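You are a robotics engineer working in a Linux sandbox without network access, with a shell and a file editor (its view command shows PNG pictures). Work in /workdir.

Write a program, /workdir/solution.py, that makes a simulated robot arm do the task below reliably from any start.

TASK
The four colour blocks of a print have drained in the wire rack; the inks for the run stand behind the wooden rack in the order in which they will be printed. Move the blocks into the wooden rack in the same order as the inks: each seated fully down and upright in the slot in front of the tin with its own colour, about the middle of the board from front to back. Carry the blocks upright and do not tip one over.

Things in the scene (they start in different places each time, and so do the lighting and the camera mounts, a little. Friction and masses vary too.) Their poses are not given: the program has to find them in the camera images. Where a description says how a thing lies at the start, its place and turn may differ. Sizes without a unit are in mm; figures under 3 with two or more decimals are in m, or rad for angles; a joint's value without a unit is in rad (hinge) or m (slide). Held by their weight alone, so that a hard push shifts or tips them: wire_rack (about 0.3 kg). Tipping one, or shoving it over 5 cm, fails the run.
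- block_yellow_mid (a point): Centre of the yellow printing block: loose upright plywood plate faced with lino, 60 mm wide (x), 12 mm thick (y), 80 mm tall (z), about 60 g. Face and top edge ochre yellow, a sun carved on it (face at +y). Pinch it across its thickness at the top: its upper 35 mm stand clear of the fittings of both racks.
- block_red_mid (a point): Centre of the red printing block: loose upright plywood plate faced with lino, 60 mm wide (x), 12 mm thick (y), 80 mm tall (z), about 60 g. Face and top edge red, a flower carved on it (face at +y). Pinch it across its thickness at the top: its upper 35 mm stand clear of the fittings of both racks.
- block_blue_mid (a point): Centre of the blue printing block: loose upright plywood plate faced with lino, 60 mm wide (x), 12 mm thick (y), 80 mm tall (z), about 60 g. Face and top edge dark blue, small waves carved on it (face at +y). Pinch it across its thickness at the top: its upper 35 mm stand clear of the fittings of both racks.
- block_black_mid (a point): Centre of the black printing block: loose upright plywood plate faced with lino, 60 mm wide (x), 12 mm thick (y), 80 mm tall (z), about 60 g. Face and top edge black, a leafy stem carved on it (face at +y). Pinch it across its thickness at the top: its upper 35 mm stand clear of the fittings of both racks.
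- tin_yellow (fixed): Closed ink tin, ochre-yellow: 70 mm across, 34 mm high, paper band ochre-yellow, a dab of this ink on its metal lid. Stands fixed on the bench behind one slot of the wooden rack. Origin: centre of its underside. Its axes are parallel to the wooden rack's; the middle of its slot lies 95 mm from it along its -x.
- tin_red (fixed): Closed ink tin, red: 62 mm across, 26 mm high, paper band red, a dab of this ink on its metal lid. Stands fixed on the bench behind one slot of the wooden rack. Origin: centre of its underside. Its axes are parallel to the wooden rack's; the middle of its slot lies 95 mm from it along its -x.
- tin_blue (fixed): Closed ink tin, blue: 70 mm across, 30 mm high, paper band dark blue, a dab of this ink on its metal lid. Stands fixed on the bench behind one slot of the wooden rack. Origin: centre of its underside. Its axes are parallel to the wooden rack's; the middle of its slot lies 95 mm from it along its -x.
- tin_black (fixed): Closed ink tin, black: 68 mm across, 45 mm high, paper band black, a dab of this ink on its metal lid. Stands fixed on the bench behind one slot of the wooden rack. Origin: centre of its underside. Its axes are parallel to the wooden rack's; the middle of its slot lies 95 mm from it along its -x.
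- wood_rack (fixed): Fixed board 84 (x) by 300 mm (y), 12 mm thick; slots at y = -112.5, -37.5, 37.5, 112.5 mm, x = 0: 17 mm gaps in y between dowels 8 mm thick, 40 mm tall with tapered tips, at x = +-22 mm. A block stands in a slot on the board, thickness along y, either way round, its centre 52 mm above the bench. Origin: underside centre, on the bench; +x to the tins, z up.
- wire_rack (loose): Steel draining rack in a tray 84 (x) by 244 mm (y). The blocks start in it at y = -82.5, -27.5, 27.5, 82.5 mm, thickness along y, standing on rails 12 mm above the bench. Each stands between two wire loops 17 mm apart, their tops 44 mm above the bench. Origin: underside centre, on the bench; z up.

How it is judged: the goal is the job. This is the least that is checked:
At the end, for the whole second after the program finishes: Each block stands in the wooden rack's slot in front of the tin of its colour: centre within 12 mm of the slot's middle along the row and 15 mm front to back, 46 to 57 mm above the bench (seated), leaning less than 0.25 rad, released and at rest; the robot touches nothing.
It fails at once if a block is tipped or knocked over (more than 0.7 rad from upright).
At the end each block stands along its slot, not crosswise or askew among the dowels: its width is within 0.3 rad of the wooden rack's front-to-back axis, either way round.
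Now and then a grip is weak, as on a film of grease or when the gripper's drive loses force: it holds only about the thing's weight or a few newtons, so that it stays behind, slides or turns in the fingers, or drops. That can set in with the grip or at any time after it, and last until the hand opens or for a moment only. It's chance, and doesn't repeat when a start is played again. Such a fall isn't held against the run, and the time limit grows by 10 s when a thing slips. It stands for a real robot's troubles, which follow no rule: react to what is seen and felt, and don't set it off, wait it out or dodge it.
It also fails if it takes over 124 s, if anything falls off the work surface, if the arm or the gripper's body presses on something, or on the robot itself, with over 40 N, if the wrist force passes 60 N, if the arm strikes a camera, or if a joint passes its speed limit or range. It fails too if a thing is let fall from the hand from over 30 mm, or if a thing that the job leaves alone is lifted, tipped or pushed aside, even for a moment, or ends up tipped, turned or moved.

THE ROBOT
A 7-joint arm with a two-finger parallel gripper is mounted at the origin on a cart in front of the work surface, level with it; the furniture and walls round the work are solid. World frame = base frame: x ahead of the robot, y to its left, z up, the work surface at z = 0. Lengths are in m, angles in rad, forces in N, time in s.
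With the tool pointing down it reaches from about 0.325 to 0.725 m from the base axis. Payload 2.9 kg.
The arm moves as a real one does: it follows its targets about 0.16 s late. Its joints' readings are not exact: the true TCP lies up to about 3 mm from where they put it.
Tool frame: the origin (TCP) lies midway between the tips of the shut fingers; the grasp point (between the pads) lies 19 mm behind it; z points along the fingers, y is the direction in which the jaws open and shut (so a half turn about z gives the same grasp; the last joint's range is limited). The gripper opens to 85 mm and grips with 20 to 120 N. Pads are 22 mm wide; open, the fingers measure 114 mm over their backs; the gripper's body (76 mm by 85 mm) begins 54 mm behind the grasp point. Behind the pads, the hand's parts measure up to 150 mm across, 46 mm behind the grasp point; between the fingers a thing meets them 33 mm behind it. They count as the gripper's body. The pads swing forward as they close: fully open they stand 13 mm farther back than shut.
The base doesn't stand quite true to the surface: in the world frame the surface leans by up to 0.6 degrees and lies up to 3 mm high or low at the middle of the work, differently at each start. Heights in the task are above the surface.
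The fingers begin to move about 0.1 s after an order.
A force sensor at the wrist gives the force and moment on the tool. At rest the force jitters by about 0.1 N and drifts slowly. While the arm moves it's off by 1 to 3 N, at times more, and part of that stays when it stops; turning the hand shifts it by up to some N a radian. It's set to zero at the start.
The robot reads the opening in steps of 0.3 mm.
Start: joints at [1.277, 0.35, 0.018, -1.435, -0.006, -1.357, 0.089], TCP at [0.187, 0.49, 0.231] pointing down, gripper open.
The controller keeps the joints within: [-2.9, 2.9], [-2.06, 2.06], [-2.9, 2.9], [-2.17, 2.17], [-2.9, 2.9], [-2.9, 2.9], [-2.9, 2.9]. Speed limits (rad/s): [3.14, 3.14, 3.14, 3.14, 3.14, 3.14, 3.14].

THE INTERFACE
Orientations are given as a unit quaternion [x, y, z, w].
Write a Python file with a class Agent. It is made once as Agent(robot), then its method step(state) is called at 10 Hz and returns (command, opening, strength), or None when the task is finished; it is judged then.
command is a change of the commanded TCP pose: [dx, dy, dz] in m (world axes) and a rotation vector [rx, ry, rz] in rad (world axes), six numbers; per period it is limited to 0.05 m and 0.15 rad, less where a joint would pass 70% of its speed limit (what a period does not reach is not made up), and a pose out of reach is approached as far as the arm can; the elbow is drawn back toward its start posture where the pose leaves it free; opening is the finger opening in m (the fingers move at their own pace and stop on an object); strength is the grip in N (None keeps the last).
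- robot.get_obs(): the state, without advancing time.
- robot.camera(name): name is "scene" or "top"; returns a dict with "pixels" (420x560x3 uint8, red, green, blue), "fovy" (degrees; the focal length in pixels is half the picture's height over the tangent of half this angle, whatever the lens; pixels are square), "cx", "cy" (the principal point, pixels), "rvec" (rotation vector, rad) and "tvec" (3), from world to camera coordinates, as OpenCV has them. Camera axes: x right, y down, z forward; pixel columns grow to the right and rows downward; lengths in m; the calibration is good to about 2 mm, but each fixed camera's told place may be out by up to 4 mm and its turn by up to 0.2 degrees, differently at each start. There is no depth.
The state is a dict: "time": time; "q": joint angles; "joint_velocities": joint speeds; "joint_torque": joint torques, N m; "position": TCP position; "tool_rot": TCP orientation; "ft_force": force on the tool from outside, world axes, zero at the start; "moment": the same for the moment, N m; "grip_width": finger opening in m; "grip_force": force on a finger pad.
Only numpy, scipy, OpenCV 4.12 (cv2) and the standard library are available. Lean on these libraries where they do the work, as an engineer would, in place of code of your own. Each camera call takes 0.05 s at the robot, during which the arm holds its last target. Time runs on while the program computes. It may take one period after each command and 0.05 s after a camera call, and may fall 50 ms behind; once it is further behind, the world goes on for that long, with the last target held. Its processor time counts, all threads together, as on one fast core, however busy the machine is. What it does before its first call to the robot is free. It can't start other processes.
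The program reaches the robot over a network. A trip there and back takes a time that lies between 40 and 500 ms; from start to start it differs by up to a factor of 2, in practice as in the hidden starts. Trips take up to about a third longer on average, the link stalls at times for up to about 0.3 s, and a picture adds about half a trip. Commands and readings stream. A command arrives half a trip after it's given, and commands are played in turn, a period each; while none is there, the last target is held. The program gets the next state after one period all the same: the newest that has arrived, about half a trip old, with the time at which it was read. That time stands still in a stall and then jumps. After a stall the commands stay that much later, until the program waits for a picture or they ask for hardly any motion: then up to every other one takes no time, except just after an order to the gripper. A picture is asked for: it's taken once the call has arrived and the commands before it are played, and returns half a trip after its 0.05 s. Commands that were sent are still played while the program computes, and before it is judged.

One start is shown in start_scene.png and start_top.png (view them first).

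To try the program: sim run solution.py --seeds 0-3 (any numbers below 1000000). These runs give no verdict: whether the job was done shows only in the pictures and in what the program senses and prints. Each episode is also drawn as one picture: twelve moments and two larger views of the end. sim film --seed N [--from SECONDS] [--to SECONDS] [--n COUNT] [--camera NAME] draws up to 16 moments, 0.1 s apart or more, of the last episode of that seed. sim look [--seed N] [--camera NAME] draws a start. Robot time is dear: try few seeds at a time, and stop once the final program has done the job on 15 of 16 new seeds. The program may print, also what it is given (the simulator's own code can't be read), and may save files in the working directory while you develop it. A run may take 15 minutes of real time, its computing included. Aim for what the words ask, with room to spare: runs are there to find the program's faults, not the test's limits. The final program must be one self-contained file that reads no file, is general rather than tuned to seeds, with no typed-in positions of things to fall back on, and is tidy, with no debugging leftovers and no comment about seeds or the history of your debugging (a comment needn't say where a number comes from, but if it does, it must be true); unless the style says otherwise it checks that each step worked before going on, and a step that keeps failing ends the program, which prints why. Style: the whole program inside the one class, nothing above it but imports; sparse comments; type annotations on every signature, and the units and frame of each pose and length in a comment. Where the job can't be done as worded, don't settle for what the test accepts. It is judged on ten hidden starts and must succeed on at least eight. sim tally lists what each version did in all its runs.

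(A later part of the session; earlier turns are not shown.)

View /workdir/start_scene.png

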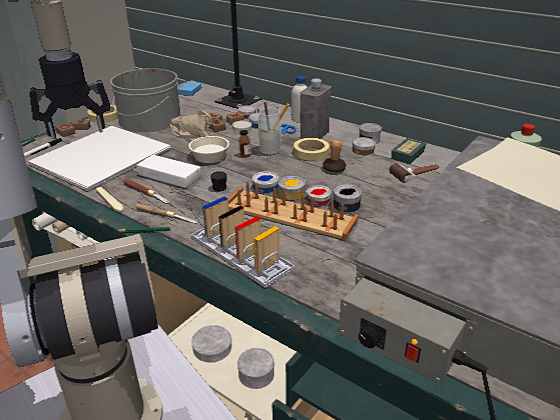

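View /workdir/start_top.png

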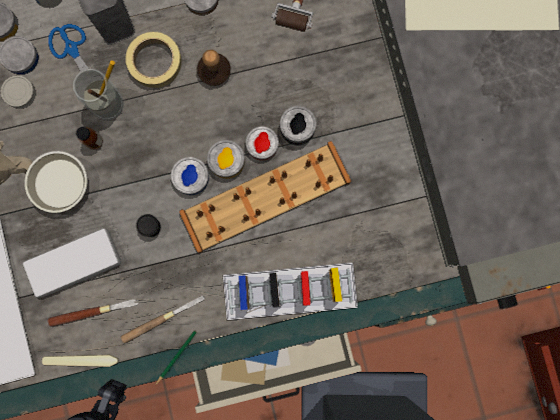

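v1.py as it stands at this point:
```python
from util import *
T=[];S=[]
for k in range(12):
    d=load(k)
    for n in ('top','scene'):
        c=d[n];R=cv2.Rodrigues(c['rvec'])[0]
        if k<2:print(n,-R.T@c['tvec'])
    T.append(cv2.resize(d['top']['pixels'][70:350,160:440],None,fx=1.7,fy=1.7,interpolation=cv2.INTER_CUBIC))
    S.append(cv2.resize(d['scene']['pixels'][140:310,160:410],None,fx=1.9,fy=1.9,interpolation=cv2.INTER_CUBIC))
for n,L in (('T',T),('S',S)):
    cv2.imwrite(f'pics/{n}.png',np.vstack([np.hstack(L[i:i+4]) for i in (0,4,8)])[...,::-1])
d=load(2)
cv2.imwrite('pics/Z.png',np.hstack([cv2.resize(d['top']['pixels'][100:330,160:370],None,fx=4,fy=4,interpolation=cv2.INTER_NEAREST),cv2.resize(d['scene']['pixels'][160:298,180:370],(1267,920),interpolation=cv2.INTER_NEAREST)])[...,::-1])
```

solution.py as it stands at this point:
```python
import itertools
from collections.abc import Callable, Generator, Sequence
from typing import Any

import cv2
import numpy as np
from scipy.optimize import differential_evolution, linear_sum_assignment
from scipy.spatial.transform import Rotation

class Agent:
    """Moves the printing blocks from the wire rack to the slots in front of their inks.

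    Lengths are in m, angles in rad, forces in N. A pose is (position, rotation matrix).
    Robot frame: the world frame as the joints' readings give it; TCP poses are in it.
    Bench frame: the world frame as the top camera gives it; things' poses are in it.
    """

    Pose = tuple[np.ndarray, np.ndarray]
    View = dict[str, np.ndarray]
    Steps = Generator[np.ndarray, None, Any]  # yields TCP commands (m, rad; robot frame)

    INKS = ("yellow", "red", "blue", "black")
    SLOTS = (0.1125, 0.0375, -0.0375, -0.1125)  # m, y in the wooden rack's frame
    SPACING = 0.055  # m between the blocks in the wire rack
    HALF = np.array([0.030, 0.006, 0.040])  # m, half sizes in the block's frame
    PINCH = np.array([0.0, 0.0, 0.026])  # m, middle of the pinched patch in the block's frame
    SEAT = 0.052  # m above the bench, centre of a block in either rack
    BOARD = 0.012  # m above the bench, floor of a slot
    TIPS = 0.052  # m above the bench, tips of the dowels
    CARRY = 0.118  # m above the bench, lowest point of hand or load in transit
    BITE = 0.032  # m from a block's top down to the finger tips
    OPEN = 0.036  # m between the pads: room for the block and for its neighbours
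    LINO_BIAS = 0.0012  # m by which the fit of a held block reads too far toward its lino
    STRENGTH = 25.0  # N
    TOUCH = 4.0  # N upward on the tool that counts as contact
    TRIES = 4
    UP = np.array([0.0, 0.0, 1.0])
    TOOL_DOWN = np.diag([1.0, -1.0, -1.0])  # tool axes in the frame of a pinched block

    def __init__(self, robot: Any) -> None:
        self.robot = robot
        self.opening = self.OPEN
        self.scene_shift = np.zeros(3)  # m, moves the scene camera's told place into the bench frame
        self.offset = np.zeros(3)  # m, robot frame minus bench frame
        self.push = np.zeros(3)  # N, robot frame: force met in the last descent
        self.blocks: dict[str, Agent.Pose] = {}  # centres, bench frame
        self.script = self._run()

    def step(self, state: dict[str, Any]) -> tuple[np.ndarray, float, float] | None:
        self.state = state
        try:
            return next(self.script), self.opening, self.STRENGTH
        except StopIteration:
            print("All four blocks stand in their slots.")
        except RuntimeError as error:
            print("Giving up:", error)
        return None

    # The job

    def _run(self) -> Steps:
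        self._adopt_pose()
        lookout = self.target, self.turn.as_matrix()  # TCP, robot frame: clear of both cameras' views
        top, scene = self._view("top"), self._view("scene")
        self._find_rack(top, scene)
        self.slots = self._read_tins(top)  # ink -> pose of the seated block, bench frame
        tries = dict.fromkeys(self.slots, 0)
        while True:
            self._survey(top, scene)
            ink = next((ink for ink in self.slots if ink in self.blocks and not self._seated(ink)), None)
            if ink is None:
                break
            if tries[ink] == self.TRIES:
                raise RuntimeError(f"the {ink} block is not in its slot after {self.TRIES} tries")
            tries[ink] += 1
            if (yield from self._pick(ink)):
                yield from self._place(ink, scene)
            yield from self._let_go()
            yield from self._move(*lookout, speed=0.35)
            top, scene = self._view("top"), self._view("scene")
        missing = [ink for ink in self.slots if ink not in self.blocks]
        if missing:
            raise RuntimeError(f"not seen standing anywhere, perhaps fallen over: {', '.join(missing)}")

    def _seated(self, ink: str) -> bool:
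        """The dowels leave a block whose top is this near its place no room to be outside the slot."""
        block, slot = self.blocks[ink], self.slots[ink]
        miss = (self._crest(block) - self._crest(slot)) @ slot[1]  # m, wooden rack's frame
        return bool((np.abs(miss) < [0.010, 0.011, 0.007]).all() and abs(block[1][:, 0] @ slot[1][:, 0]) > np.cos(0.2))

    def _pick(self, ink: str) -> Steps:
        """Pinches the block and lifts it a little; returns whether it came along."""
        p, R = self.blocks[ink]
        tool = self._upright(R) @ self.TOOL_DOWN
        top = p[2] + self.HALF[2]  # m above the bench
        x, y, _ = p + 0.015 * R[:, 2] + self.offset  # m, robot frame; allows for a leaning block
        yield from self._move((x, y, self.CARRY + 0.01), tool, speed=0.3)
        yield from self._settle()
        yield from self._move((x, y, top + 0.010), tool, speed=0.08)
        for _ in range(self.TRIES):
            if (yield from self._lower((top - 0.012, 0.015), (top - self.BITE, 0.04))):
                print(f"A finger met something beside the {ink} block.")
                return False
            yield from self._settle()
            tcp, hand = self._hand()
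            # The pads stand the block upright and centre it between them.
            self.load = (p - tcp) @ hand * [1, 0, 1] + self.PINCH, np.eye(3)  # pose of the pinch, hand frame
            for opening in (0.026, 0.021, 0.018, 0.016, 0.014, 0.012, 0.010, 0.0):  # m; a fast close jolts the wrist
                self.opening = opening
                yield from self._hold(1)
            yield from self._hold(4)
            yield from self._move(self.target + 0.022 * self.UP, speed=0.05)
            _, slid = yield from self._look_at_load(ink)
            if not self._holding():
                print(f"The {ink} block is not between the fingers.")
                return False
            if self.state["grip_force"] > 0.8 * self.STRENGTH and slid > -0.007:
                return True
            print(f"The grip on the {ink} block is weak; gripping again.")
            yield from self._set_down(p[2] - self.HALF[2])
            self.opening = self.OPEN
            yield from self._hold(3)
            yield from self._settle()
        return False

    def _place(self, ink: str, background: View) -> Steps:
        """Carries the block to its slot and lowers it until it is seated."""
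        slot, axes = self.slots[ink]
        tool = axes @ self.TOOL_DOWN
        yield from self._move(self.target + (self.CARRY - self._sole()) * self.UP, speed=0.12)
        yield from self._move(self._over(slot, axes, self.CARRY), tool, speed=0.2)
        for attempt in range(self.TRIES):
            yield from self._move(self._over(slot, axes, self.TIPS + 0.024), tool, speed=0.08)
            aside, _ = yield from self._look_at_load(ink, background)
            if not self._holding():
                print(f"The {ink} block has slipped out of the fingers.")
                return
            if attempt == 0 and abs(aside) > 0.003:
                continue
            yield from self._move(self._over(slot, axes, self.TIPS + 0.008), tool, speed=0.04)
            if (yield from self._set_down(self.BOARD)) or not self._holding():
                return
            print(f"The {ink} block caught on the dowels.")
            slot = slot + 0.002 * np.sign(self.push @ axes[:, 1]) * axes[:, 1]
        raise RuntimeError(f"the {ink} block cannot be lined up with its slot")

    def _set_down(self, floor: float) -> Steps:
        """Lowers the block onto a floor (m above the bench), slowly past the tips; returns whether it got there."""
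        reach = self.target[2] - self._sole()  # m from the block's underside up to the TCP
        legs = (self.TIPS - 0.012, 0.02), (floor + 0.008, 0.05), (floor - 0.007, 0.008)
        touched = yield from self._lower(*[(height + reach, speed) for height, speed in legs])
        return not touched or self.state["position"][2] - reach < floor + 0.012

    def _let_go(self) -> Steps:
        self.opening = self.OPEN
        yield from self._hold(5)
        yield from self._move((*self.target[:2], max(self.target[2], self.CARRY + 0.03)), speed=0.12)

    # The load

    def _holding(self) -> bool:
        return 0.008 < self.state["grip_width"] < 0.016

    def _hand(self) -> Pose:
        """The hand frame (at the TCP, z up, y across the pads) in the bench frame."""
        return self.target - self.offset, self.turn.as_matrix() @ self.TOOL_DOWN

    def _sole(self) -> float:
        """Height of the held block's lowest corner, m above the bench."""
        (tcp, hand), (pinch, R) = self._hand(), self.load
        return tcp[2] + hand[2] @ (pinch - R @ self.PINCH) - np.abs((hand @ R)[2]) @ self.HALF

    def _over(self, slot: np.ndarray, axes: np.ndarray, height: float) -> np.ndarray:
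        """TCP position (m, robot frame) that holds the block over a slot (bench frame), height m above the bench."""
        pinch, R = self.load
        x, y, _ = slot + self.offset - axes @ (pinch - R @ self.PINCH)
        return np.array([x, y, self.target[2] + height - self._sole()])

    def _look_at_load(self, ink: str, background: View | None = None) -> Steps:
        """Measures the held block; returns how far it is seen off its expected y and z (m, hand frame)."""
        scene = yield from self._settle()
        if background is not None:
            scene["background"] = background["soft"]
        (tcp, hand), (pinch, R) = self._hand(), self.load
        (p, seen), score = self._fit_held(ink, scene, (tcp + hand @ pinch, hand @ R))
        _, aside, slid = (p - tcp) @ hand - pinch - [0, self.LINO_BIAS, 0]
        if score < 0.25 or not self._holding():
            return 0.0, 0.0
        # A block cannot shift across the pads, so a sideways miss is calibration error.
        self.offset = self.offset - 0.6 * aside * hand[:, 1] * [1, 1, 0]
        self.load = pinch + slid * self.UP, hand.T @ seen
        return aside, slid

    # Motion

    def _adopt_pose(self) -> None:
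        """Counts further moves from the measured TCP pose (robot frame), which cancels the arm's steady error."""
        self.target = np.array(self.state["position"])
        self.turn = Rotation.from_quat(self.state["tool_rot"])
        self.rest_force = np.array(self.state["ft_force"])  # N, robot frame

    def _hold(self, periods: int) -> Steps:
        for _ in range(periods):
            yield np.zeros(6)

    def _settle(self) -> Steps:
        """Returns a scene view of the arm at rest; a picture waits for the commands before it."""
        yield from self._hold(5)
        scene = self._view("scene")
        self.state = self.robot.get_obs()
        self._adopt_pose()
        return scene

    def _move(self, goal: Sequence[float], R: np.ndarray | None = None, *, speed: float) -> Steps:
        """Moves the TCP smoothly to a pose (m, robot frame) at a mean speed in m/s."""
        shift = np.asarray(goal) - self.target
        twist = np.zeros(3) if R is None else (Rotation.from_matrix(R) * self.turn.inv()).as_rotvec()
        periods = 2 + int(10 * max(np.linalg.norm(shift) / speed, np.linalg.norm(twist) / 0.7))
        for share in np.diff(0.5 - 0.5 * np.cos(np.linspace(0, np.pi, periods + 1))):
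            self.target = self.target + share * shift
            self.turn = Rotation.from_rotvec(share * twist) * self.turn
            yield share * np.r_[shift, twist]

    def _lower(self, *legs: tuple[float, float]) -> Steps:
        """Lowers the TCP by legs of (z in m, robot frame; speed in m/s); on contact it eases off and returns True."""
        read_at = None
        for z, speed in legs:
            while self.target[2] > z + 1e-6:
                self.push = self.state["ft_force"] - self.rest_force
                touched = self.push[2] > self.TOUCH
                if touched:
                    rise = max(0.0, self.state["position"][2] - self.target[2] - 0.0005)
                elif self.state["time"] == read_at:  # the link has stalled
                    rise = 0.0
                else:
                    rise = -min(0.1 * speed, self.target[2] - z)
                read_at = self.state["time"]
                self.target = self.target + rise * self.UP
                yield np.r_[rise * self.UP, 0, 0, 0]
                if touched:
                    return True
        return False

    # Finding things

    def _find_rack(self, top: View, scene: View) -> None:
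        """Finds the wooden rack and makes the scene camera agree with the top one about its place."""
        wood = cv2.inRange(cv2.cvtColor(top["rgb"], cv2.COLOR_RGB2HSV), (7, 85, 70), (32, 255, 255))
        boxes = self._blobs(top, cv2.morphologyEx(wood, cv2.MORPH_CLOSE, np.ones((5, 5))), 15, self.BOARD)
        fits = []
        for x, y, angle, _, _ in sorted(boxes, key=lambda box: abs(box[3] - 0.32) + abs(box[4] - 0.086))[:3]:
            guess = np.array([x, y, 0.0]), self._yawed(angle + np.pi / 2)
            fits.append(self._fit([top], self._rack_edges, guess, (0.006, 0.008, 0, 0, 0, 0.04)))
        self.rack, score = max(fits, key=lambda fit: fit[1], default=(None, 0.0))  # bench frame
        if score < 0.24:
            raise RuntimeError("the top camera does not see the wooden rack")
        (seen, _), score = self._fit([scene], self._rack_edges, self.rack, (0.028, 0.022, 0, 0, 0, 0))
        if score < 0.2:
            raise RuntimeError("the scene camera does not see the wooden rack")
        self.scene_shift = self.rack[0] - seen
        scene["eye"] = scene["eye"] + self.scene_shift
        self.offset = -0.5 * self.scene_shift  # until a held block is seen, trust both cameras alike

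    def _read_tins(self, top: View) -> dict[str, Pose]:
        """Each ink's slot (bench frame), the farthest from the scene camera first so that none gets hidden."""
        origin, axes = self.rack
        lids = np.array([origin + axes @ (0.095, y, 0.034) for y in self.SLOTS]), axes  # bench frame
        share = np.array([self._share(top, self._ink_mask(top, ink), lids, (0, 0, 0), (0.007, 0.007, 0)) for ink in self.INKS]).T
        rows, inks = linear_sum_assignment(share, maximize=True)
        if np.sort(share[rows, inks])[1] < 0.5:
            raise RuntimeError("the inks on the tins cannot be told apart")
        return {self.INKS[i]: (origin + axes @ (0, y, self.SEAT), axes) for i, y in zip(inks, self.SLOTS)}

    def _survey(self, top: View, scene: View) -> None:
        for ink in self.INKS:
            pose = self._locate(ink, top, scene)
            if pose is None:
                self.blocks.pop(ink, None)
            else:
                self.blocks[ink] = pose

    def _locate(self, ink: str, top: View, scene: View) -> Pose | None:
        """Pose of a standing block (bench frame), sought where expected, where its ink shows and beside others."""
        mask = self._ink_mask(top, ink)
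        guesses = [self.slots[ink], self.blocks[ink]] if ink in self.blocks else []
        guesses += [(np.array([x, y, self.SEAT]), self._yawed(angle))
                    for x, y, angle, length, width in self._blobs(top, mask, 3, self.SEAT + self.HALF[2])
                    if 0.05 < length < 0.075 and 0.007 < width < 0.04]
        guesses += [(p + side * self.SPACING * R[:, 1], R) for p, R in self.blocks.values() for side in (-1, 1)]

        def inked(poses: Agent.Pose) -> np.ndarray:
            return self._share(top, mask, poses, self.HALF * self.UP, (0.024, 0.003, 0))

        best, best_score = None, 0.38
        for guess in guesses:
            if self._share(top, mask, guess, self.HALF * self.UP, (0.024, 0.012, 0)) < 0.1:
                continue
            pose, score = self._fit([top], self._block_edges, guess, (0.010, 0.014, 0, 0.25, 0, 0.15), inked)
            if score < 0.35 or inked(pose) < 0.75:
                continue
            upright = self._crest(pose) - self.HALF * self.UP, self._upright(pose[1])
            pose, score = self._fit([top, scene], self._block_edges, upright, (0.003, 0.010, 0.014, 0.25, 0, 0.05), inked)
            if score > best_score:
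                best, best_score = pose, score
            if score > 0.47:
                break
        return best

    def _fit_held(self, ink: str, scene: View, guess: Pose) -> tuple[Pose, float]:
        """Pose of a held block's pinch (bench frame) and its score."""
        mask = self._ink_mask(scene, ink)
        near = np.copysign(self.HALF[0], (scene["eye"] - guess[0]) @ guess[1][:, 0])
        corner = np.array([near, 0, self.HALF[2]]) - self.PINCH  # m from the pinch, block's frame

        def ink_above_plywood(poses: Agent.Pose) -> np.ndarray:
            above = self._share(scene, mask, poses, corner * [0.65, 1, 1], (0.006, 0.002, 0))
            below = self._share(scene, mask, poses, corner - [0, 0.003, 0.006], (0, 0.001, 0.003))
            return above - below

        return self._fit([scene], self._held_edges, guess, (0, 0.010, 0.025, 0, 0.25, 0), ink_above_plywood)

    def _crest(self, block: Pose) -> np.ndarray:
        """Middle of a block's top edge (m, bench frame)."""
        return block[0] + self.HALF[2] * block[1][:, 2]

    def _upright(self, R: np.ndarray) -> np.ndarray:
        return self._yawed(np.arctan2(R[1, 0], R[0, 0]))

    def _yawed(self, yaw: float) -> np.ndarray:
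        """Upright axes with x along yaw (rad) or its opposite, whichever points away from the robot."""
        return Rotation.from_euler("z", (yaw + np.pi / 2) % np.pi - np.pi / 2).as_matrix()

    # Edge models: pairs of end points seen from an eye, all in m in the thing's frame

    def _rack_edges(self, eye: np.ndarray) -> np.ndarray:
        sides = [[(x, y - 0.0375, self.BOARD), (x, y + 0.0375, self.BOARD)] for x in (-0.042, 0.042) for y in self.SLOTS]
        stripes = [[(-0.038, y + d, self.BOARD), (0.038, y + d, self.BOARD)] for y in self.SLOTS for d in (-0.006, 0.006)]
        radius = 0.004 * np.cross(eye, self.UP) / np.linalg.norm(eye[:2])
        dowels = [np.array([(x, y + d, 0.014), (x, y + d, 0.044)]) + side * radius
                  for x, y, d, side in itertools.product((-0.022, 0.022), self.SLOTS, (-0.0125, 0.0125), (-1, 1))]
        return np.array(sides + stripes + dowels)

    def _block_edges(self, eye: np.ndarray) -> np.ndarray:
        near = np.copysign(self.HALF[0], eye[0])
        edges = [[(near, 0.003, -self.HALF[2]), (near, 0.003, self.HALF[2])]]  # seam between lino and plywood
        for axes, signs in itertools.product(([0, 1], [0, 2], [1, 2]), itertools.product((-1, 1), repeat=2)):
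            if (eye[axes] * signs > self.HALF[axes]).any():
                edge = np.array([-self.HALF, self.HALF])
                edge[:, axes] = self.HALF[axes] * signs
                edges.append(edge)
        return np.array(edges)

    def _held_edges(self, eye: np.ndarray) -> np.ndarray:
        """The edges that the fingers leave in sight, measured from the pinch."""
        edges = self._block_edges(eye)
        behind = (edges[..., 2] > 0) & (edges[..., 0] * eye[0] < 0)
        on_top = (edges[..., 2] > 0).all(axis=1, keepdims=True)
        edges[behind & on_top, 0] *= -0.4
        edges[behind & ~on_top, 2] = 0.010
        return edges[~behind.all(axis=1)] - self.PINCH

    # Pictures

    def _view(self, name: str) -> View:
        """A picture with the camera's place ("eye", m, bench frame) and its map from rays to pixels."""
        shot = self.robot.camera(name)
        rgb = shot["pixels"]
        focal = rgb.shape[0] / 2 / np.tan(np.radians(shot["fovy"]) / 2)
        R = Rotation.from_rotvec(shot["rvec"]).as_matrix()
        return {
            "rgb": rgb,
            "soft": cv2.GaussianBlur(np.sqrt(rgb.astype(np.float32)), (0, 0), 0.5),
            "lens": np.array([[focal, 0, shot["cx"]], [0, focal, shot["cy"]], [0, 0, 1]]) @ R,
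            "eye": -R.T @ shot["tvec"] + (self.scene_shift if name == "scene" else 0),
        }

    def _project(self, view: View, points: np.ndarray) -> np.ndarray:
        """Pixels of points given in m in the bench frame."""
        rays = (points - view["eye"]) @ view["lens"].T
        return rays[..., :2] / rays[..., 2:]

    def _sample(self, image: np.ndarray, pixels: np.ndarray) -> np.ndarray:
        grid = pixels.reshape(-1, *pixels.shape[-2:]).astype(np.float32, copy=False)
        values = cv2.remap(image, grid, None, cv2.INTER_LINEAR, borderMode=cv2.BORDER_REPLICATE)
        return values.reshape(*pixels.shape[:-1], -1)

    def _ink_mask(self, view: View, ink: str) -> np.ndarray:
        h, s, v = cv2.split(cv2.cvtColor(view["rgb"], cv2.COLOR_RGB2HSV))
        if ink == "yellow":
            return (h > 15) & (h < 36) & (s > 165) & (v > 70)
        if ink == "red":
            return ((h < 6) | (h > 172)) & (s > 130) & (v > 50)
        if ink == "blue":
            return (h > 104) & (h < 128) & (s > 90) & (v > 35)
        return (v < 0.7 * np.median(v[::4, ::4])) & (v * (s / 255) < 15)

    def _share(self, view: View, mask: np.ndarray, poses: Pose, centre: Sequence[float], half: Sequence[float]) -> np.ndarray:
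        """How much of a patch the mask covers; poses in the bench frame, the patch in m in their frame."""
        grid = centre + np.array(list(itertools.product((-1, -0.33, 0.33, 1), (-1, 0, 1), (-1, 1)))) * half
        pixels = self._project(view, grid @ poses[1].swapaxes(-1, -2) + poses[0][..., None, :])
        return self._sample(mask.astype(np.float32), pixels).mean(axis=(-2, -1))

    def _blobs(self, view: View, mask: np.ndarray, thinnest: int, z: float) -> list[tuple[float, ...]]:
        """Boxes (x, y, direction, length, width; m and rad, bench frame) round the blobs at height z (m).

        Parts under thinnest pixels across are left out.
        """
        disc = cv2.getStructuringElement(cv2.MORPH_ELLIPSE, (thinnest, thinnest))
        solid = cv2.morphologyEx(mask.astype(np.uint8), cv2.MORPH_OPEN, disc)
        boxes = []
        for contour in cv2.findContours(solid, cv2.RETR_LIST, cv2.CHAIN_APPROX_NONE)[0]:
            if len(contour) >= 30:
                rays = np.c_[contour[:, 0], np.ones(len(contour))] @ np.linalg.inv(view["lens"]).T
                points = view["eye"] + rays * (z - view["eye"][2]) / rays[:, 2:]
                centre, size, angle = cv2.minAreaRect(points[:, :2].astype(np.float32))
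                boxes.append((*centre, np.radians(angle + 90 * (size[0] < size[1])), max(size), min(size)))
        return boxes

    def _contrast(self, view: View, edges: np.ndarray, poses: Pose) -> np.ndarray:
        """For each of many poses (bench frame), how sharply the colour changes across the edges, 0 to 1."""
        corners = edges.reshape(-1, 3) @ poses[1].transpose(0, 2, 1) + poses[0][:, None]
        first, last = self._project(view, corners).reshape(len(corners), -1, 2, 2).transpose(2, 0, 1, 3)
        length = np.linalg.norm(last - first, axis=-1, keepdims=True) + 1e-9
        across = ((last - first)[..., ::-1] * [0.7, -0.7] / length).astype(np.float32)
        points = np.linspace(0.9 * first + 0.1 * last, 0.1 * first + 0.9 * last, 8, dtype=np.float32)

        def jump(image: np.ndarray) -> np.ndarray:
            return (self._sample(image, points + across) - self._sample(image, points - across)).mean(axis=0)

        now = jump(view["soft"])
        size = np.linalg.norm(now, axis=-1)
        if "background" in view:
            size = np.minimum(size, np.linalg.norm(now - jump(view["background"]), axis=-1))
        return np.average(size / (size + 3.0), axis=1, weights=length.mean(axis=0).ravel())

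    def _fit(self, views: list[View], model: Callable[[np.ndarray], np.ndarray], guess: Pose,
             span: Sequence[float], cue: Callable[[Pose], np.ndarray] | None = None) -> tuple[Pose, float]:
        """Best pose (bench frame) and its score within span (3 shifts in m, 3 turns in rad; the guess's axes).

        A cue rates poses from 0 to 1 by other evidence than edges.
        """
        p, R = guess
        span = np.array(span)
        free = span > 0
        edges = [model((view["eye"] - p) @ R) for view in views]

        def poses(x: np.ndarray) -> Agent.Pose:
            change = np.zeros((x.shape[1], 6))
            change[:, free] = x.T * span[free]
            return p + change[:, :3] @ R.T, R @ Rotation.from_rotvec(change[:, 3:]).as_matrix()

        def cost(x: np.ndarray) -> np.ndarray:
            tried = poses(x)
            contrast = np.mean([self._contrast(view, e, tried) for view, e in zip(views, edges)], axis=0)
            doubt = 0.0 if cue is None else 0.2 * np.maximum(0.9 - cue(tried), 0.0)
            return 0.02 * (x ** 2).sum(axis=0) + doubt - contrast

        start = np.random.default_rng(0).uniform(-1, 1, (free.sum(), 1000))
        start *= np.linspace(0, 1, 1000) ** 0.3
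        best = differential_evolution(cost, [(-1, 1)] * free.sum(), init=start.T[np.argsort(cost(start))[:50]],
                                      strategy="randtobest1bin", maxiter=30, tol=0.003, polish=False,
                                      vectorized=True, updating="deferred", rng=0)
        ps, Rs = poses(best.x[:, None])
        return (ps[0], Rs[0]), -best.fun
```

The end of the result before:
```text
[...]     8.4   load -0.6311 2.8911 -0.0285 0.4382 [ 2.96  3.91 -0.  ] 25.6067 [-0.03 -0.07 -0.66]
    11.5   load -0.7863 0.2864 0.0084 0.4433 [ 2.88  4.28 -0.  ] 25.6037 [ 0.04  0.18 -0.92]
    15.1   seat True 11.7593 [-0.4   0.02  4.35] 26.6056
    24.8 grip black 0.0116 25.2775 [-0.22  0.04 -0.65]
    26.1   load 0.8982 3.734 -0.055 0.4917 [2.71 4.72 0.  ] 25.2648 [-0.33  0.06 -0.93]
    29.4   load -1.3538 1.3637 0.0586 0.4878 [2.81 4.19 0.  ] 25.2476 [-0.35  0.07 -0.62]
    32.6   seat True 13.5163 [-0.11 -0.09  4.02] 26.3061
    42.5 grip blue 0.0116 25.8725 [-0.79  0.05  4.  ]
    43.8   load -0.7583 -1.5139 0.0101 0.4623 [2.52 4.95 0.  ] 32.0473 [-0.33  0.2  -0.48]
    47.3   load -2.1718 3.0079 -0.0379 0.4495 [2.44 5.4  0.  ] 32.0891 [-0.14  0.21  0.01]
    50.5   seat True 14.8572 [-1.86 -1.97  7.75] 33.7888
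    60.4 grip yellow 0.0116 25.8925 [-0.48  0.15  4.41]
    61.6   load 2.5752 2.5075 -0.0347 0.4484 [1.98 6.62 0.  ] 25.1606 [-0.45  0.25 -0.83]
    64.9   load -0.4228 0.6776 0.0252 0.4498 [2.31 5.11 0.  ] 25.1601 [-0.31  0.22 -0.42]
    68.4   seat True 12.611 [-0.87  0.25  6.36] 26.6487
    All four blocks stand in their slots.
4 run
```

```bash
cd /workdir; python3 - <<'E'
s=open('solution.py').read()
s=s.replace("import Rotation\n\nclass","import Rotation\n\n\nclass")
s=s.replace("legs = (self.TIPS - 0.012, 0.02), (floor + 0.008, 0.05), (floor - 0.007, 0.008)\n","legs = (self.TIPS - 0.012, 0.02), (floor + 0.008, 0.05), (floor - 0.007, 0.008)  # m above the bench, m/s\n")
s=s.replace('''        """The dowels leave a block whose top is this near its place no room to be outside the slot."""''','''        """Judged by the block's top edge, which both cameras see best; the dowels bound its lean."""''')
s=s.replace('''        self.rack, score = max(fits, key=lambda fit: fit[1], default=(None, 0.0))  # bench frame''','''        self.rack, score = max(fits, key=lambda fit: fit[1], default=(None, 0.0))  # pose of its origin, bench frame''')
open('solution.py','w').write(s)
E
grep -nE "DBG|\.log\(" solution.py; md5sum solution.py; sim run solution.py --seeds 200-207
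```

```text
9a6ed75eb21b7ab98ac977cb9b26076e  solution.py
seed 200: ran (74.35 s, 0.78 s of it while the program computed)
  peaks (forces smoothed over 0.04 s; joint_speed as a share of its limit): {'wrist_N': 10.88, 'joint_speed': 0.26}
  printed:
    All four blocks stand in their slots.
seed 201: ran (76.37 s, 0.68 s of it while the program computed)
  peaks (forces smoothed over 0.04 s; joint_speed as a share of its limit): {'wrist_N': 11.0, 'joint_speed': 0.27}
  printed:
    All four blocks stand in their slots.
seed 202: ran (79.43 s, 0.73 s of it while the program computed)
  peaks (forces smoothed over 0.04 s; joint_speed as a share of its limit): {'wrist_N': 13.0, 'joint_speed': 0.25}
  printed:
    The grip on the yellow block is weak; gripping again.
    All four blocks stand in their slots.
seed 203: ran (81.32 s, 0.72 s of it while the program computed)
  peaks (forces smoothed over 0.04 s; joint_speed as a share of its limit): {'wrist_N': 11.47, 'joint_speed': 0.22}
  printed:
    The grip on the red block is weak; gripping again.
    All four blocks stand in their slots.
seed 204: ran (74.64 s, 0.73 s of it while the program computed)
  peaks (forces smoothed over 0.04 s; joint_speed as a share of its limit): {'wrist_N': 12.38, 'joint_speed': 0.31}
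  printed:
    All four blocks stand in their slots.
seed 205: ran (75.51 s, 0.81 s of it while the program computed)
  peaks (forces smoothed over 0.04 s; joint_speed as a share of its limit): {'wrist_N': 19.55, 'joint_speed': 0.25}
  printed:
    All four blocks stand in their slots.
seed 206: ran (77.35 s, 1.32 s of it while the program computed)
  peaks (forces smoothed over 0.04 s; joint_speed as a share of its limit): {'wrist_N': 12.75, 'joint_speed': 0.25}
  printed:
    All four blocks stand in their slots.
seed 207: ran (74.1 s, 1.15 s of it while the program computed)
  peaks (forces smoothed over 0.04 s; joint_speed as a share of its limit): {'wrist_N': 12.72, 'joint_speed': 0.24}
  printed:
    All four blocks stand in their slots.
seed 200 drawn, picture: /workdir/pics/film_62_200.png
seed 201 drawn, picture: /workdir/pics/film_62_201.png
seed 202 drawn, picture: /workdir/pics/film_62_202.png
seed 203 drawn, picture: /workdir/pics/film_62_203.png
seed 204 drawn, picture: /workdir/pics/film_62_204.png
seed 205 drawn, picture: /workdir/pics/film_62_205.png
seed 206 drawn, picture: /workdir/pics/film_62_206.png
seed 207 drawn, picture: /workdir/pics/film_62_207.png
8 run
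```

```bash
cd /workdir; sim run solution.py --seeds 208-215; cat > ends.py <<'E'
import glob,cv2,numpy as np
for n,rg in (('E1',range(200,208)),('E2',range(208,216))):
    T=[]
    for s in rg:
        im=cv2.imread(sorted(glob.glob(f'pics/film_*_{s}.png'))[-1])[675:]
        t=cv2.resize(np.hstack([im[70:290,170:460],im[130:350,800:1060]]),None,fx=1.75,fy=1.75,interpolation=cv2.INTER_CUBIC)
        cv2.putText(t,str(s),(5,25),0,.8,(0,255,0),2); T.append(t)
    cv2.imwrite(f'pics/{n}.png',np.vstack([np.hstack(T[i:i+2]) for i in range(0,8,2)]))
E
python3 ends.py
```

View /workdir/pics/E1.png

View /workdir/pics/E2.png

```text
seed 208: ran (75.9 s, 1.97 s of it while the program computed)
  peaks (forces smoothed over 0.04 s; joint_speed as a share of its limit): {'wrist_N': 12.01, 'joint_speed': 0.36}
  printed:
    All four blocks stand in their slots.
seed 209: ran (75.7 s, 1.62 s of it while the program computed)
  peaks (forces smoothed over 0.04 s; joint_speed as a share of its limit): {'wrist_N': 10.96, 'joint_speed': 0.26}
  printed:
    All four blocks stand in their slots.
seed 210: ran (76.58 s, 1.11 s of it while the program computed)
  peaks (forces smoothed over 0.04 s; joint_speed as a share of its limit): {'wrist_N': 11.82, 'joint_speed': 0.26}
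  printed:
    All four blocks stand in their slots.
seed 211: ran (75.68 s, 1.07 s of it while the program computed)
  peaks (forces smoothed over 0.04 s; joint_speed as a share of its limit): {'wrist_N': 15.78, 'joint_speed': 0.26}
  printed:
    All four blocks stand in their slots.
seed 212: ran (74.33 s, 1.67 s of it while the program computed)
  peaks (forces smoothed over 0.04 s; joint_speed as a share of its limit): {'wrist_N': 11.81, 'joint_speed': 0.25}
  printed:
    Giving up: not seen standing anywhere, perhaps fallen over: black
seed 213: ran (79.99 s, 1.85 s of it while the program computed)
  peaks (forces smoothed over 0.04 s; joint_speed as a share of its limit): {'wrist_N': 12.85, 'joint_speed': 0.24}
  printed:
    The grip on the black block is weak; gripping again.
    All four blocks stand in their slots.
seed 214: ran (80.18 s, 0.79 s of it while the program computed)
  peaks (forces smoothed over 0.04 s; joint_speed as a share of its limit): {'wrist_N': 16.73, 'joint_speed': 0.24}
  printed:
    The grip on the yellow block is weak; gripping again.
    All four blocks stand in their slots.
seed 215: ran (81.67 s, 0.79 s of it while the program computed)
  peaks (forces smoothed over 0.04 s; joint_speed as a share of its limit): {'wrist_N': 17.14, 'joint_speed': 0.25}
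  printed:
    The grip on the red block is weak; gripping again.
    All four blocks stand in their slots.
seed 208 drawn, picture: /workdir/pics/film_70_208.png
seed 209 drawn, picture: /workdir/pics/film_70_209.png
seed 210 drawn, picture: /workdir/pics/film_70_210.png
seed 211 drawn, picture: /workdir/pics/film_70_211.png
seed 212 drawn, picture: /workdir/pics/film_70_212.png
seed 213 drawn, picture: /workdir/pics/film_70_213.png
seed 214 drawn, picture: /workdir/pics/film_70_214.png
seed 215 drawn, picture: /workdir/pics/film_70_215.png
8 run
```

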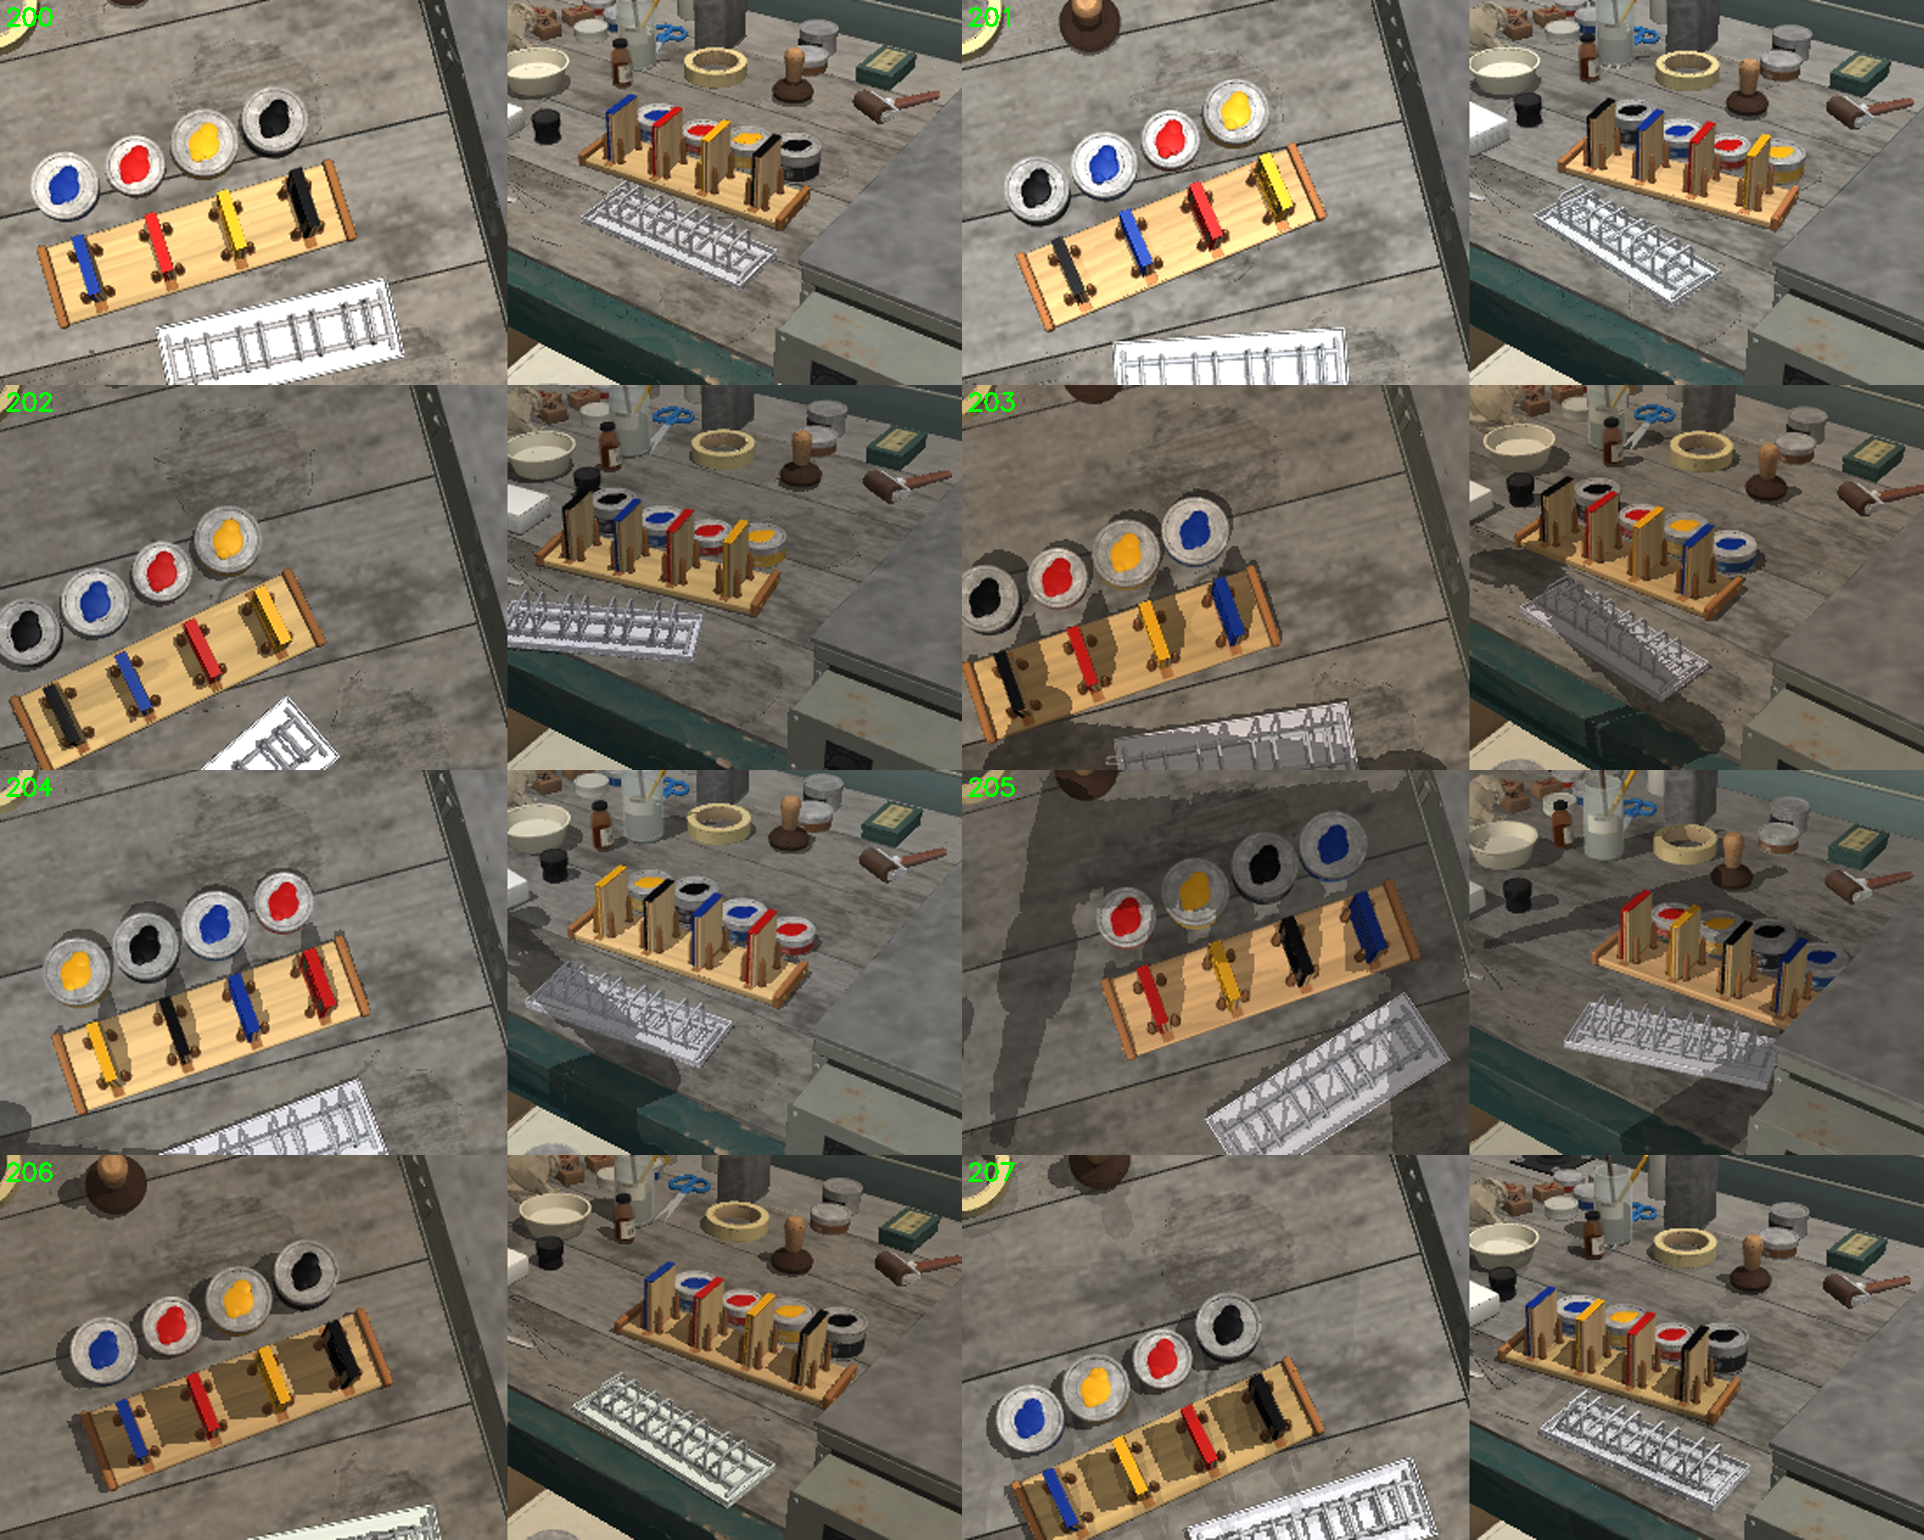

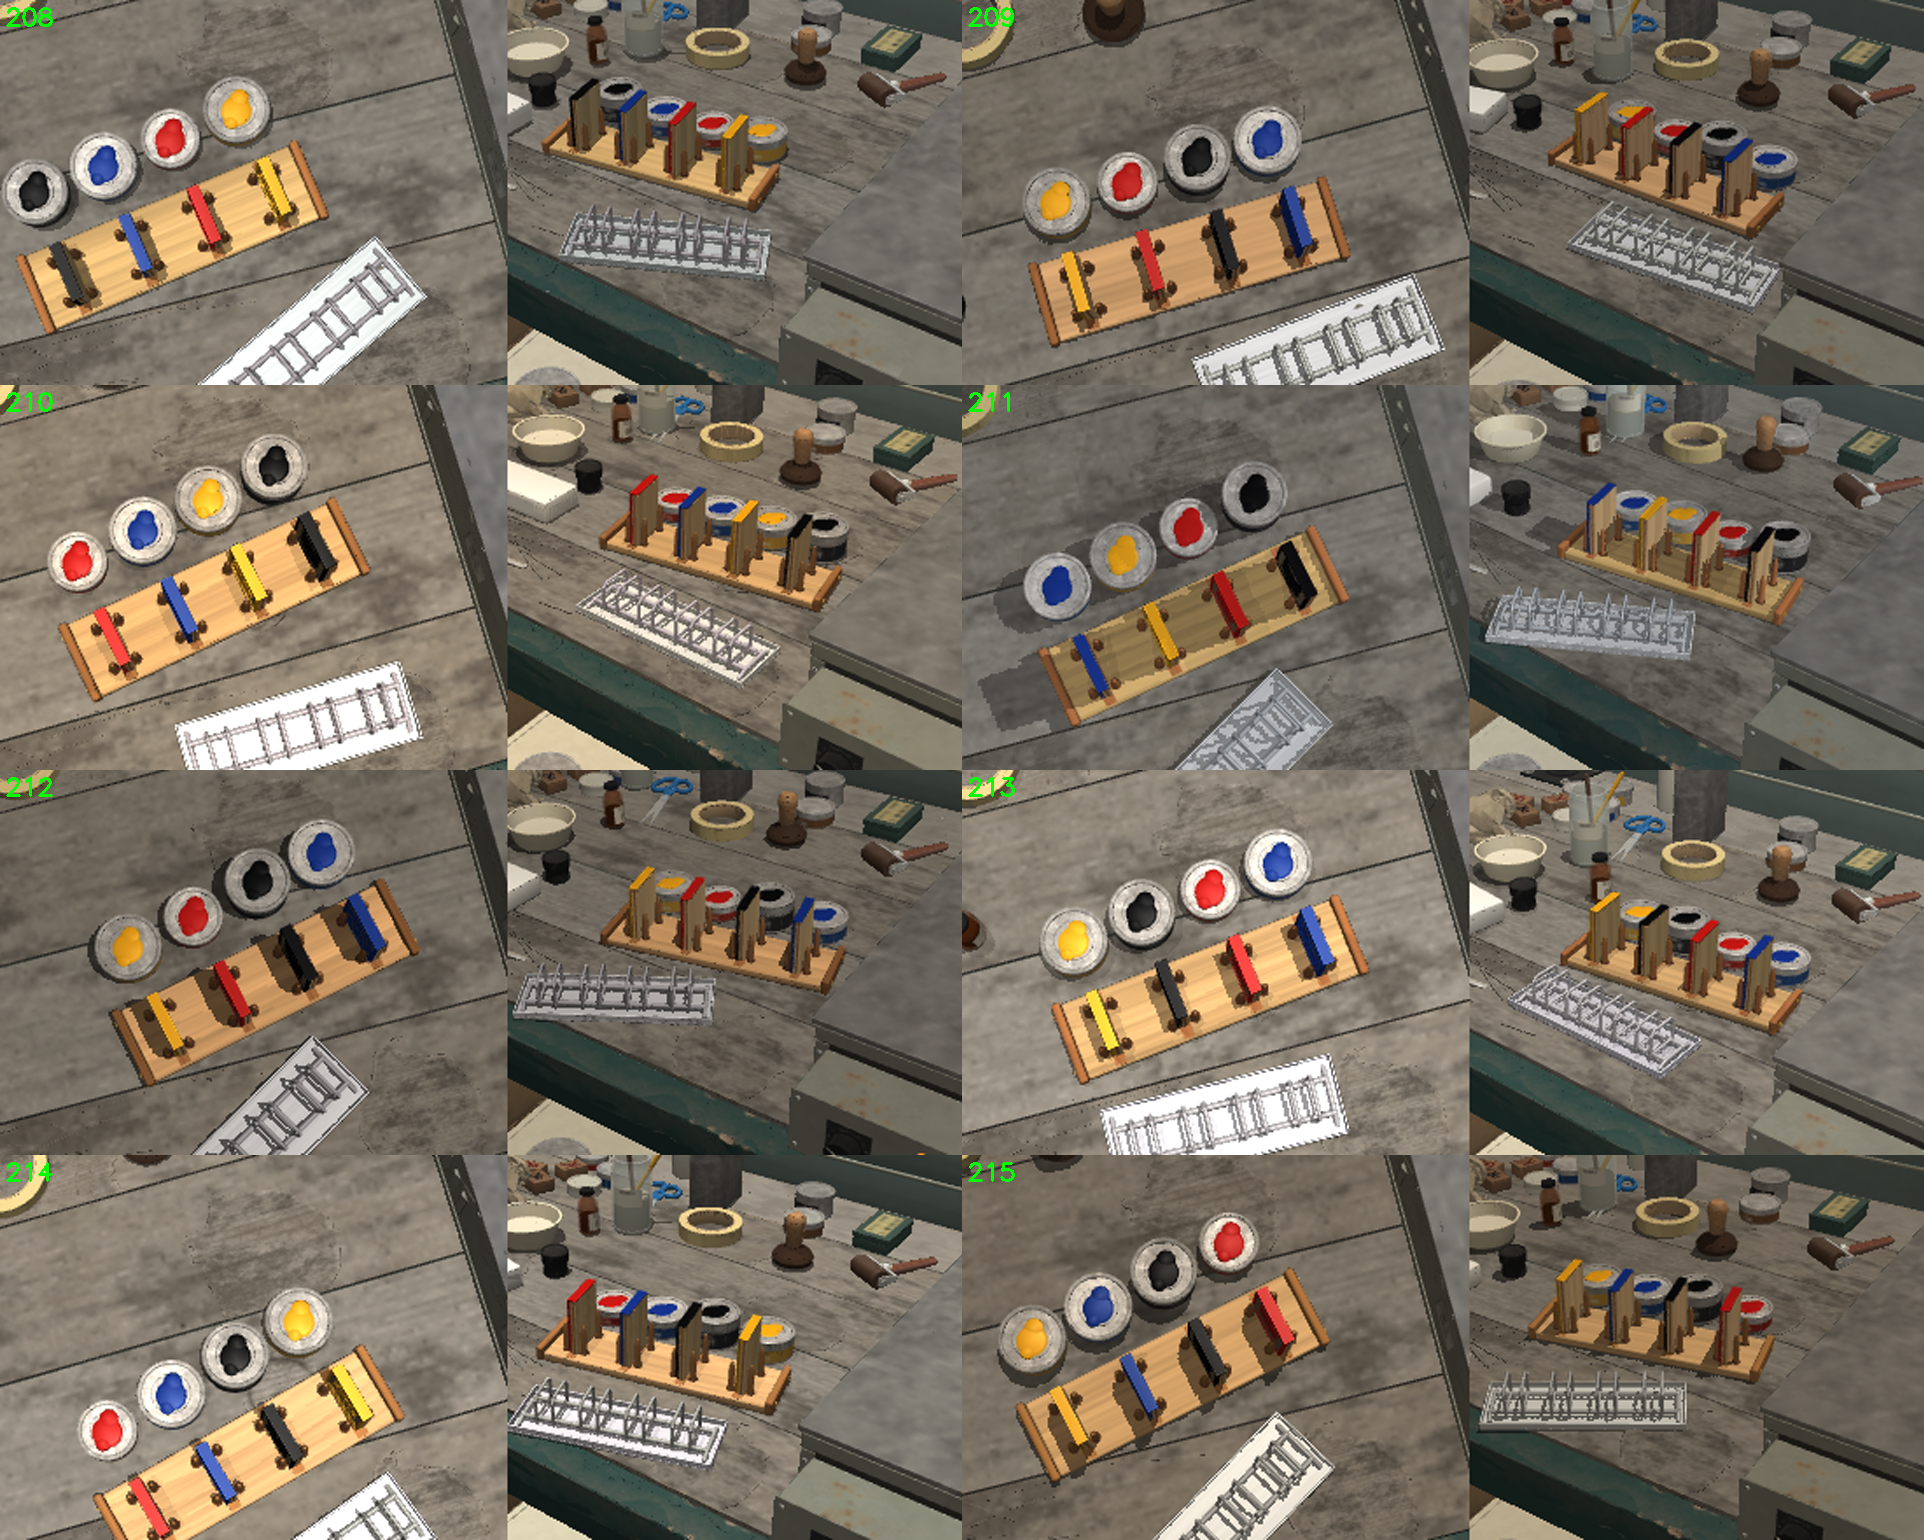

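```bash
cd /workdir; md5sum solution.py; sim tally; mkdir -p dev; mv cap.py dbg*.py ends.py off.py p*.py replay.py show.py util.py v?.py vis.py work.py z.py *.sh r?.txt data dev/; rm -rf __pycache__; ls
```

```text
9a6ed75eb21b7ab98ac977cb9b26076e  solution.py
version 1, cap.py: 12 runs, on seeds 0-11; peak wrist force 1 N, highest fall 0 mm, largest shift of a thing to be left alone 4 mm
version 2, dbg.py: 2 runs, on seeds 0-1; peak wrist force 62 N, highest fall 0 mm, largest shift of a thing to be left alone 12 mm
version 3, dbg.py: 4 runs, on seeds 0,2-4; peak wrist force 29 N, highest fall 0 mm, largest shift of a thing to be left alone 3 mm
version 4, dbg.py: 8 runs, on seeds 5-12; peak wrist force 18 N, highest fall 0 mm, largest shift of a thing to be left alone 19 mm
version 5, cap.py: 24 runs, on seeds 100-123; peak wrist force 1 N, highest fall 0 mm, largest shift of a thing to be left alone 3 mm
version 6, dbg.py: 4 runs, on seeds 13-16; peak wrist force 15 N, highest fall 0 mm, largest shift of a thing to be left alone 3 mm
version 7, solution.py as it stands: 16 runs, on seeds 200-215; peak wrist force 20 N, highest fall 0 mm, largest shift of a thing to be left alone 4 mm
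dev
pics
solution.py
start_scene.png
start_top.png
```

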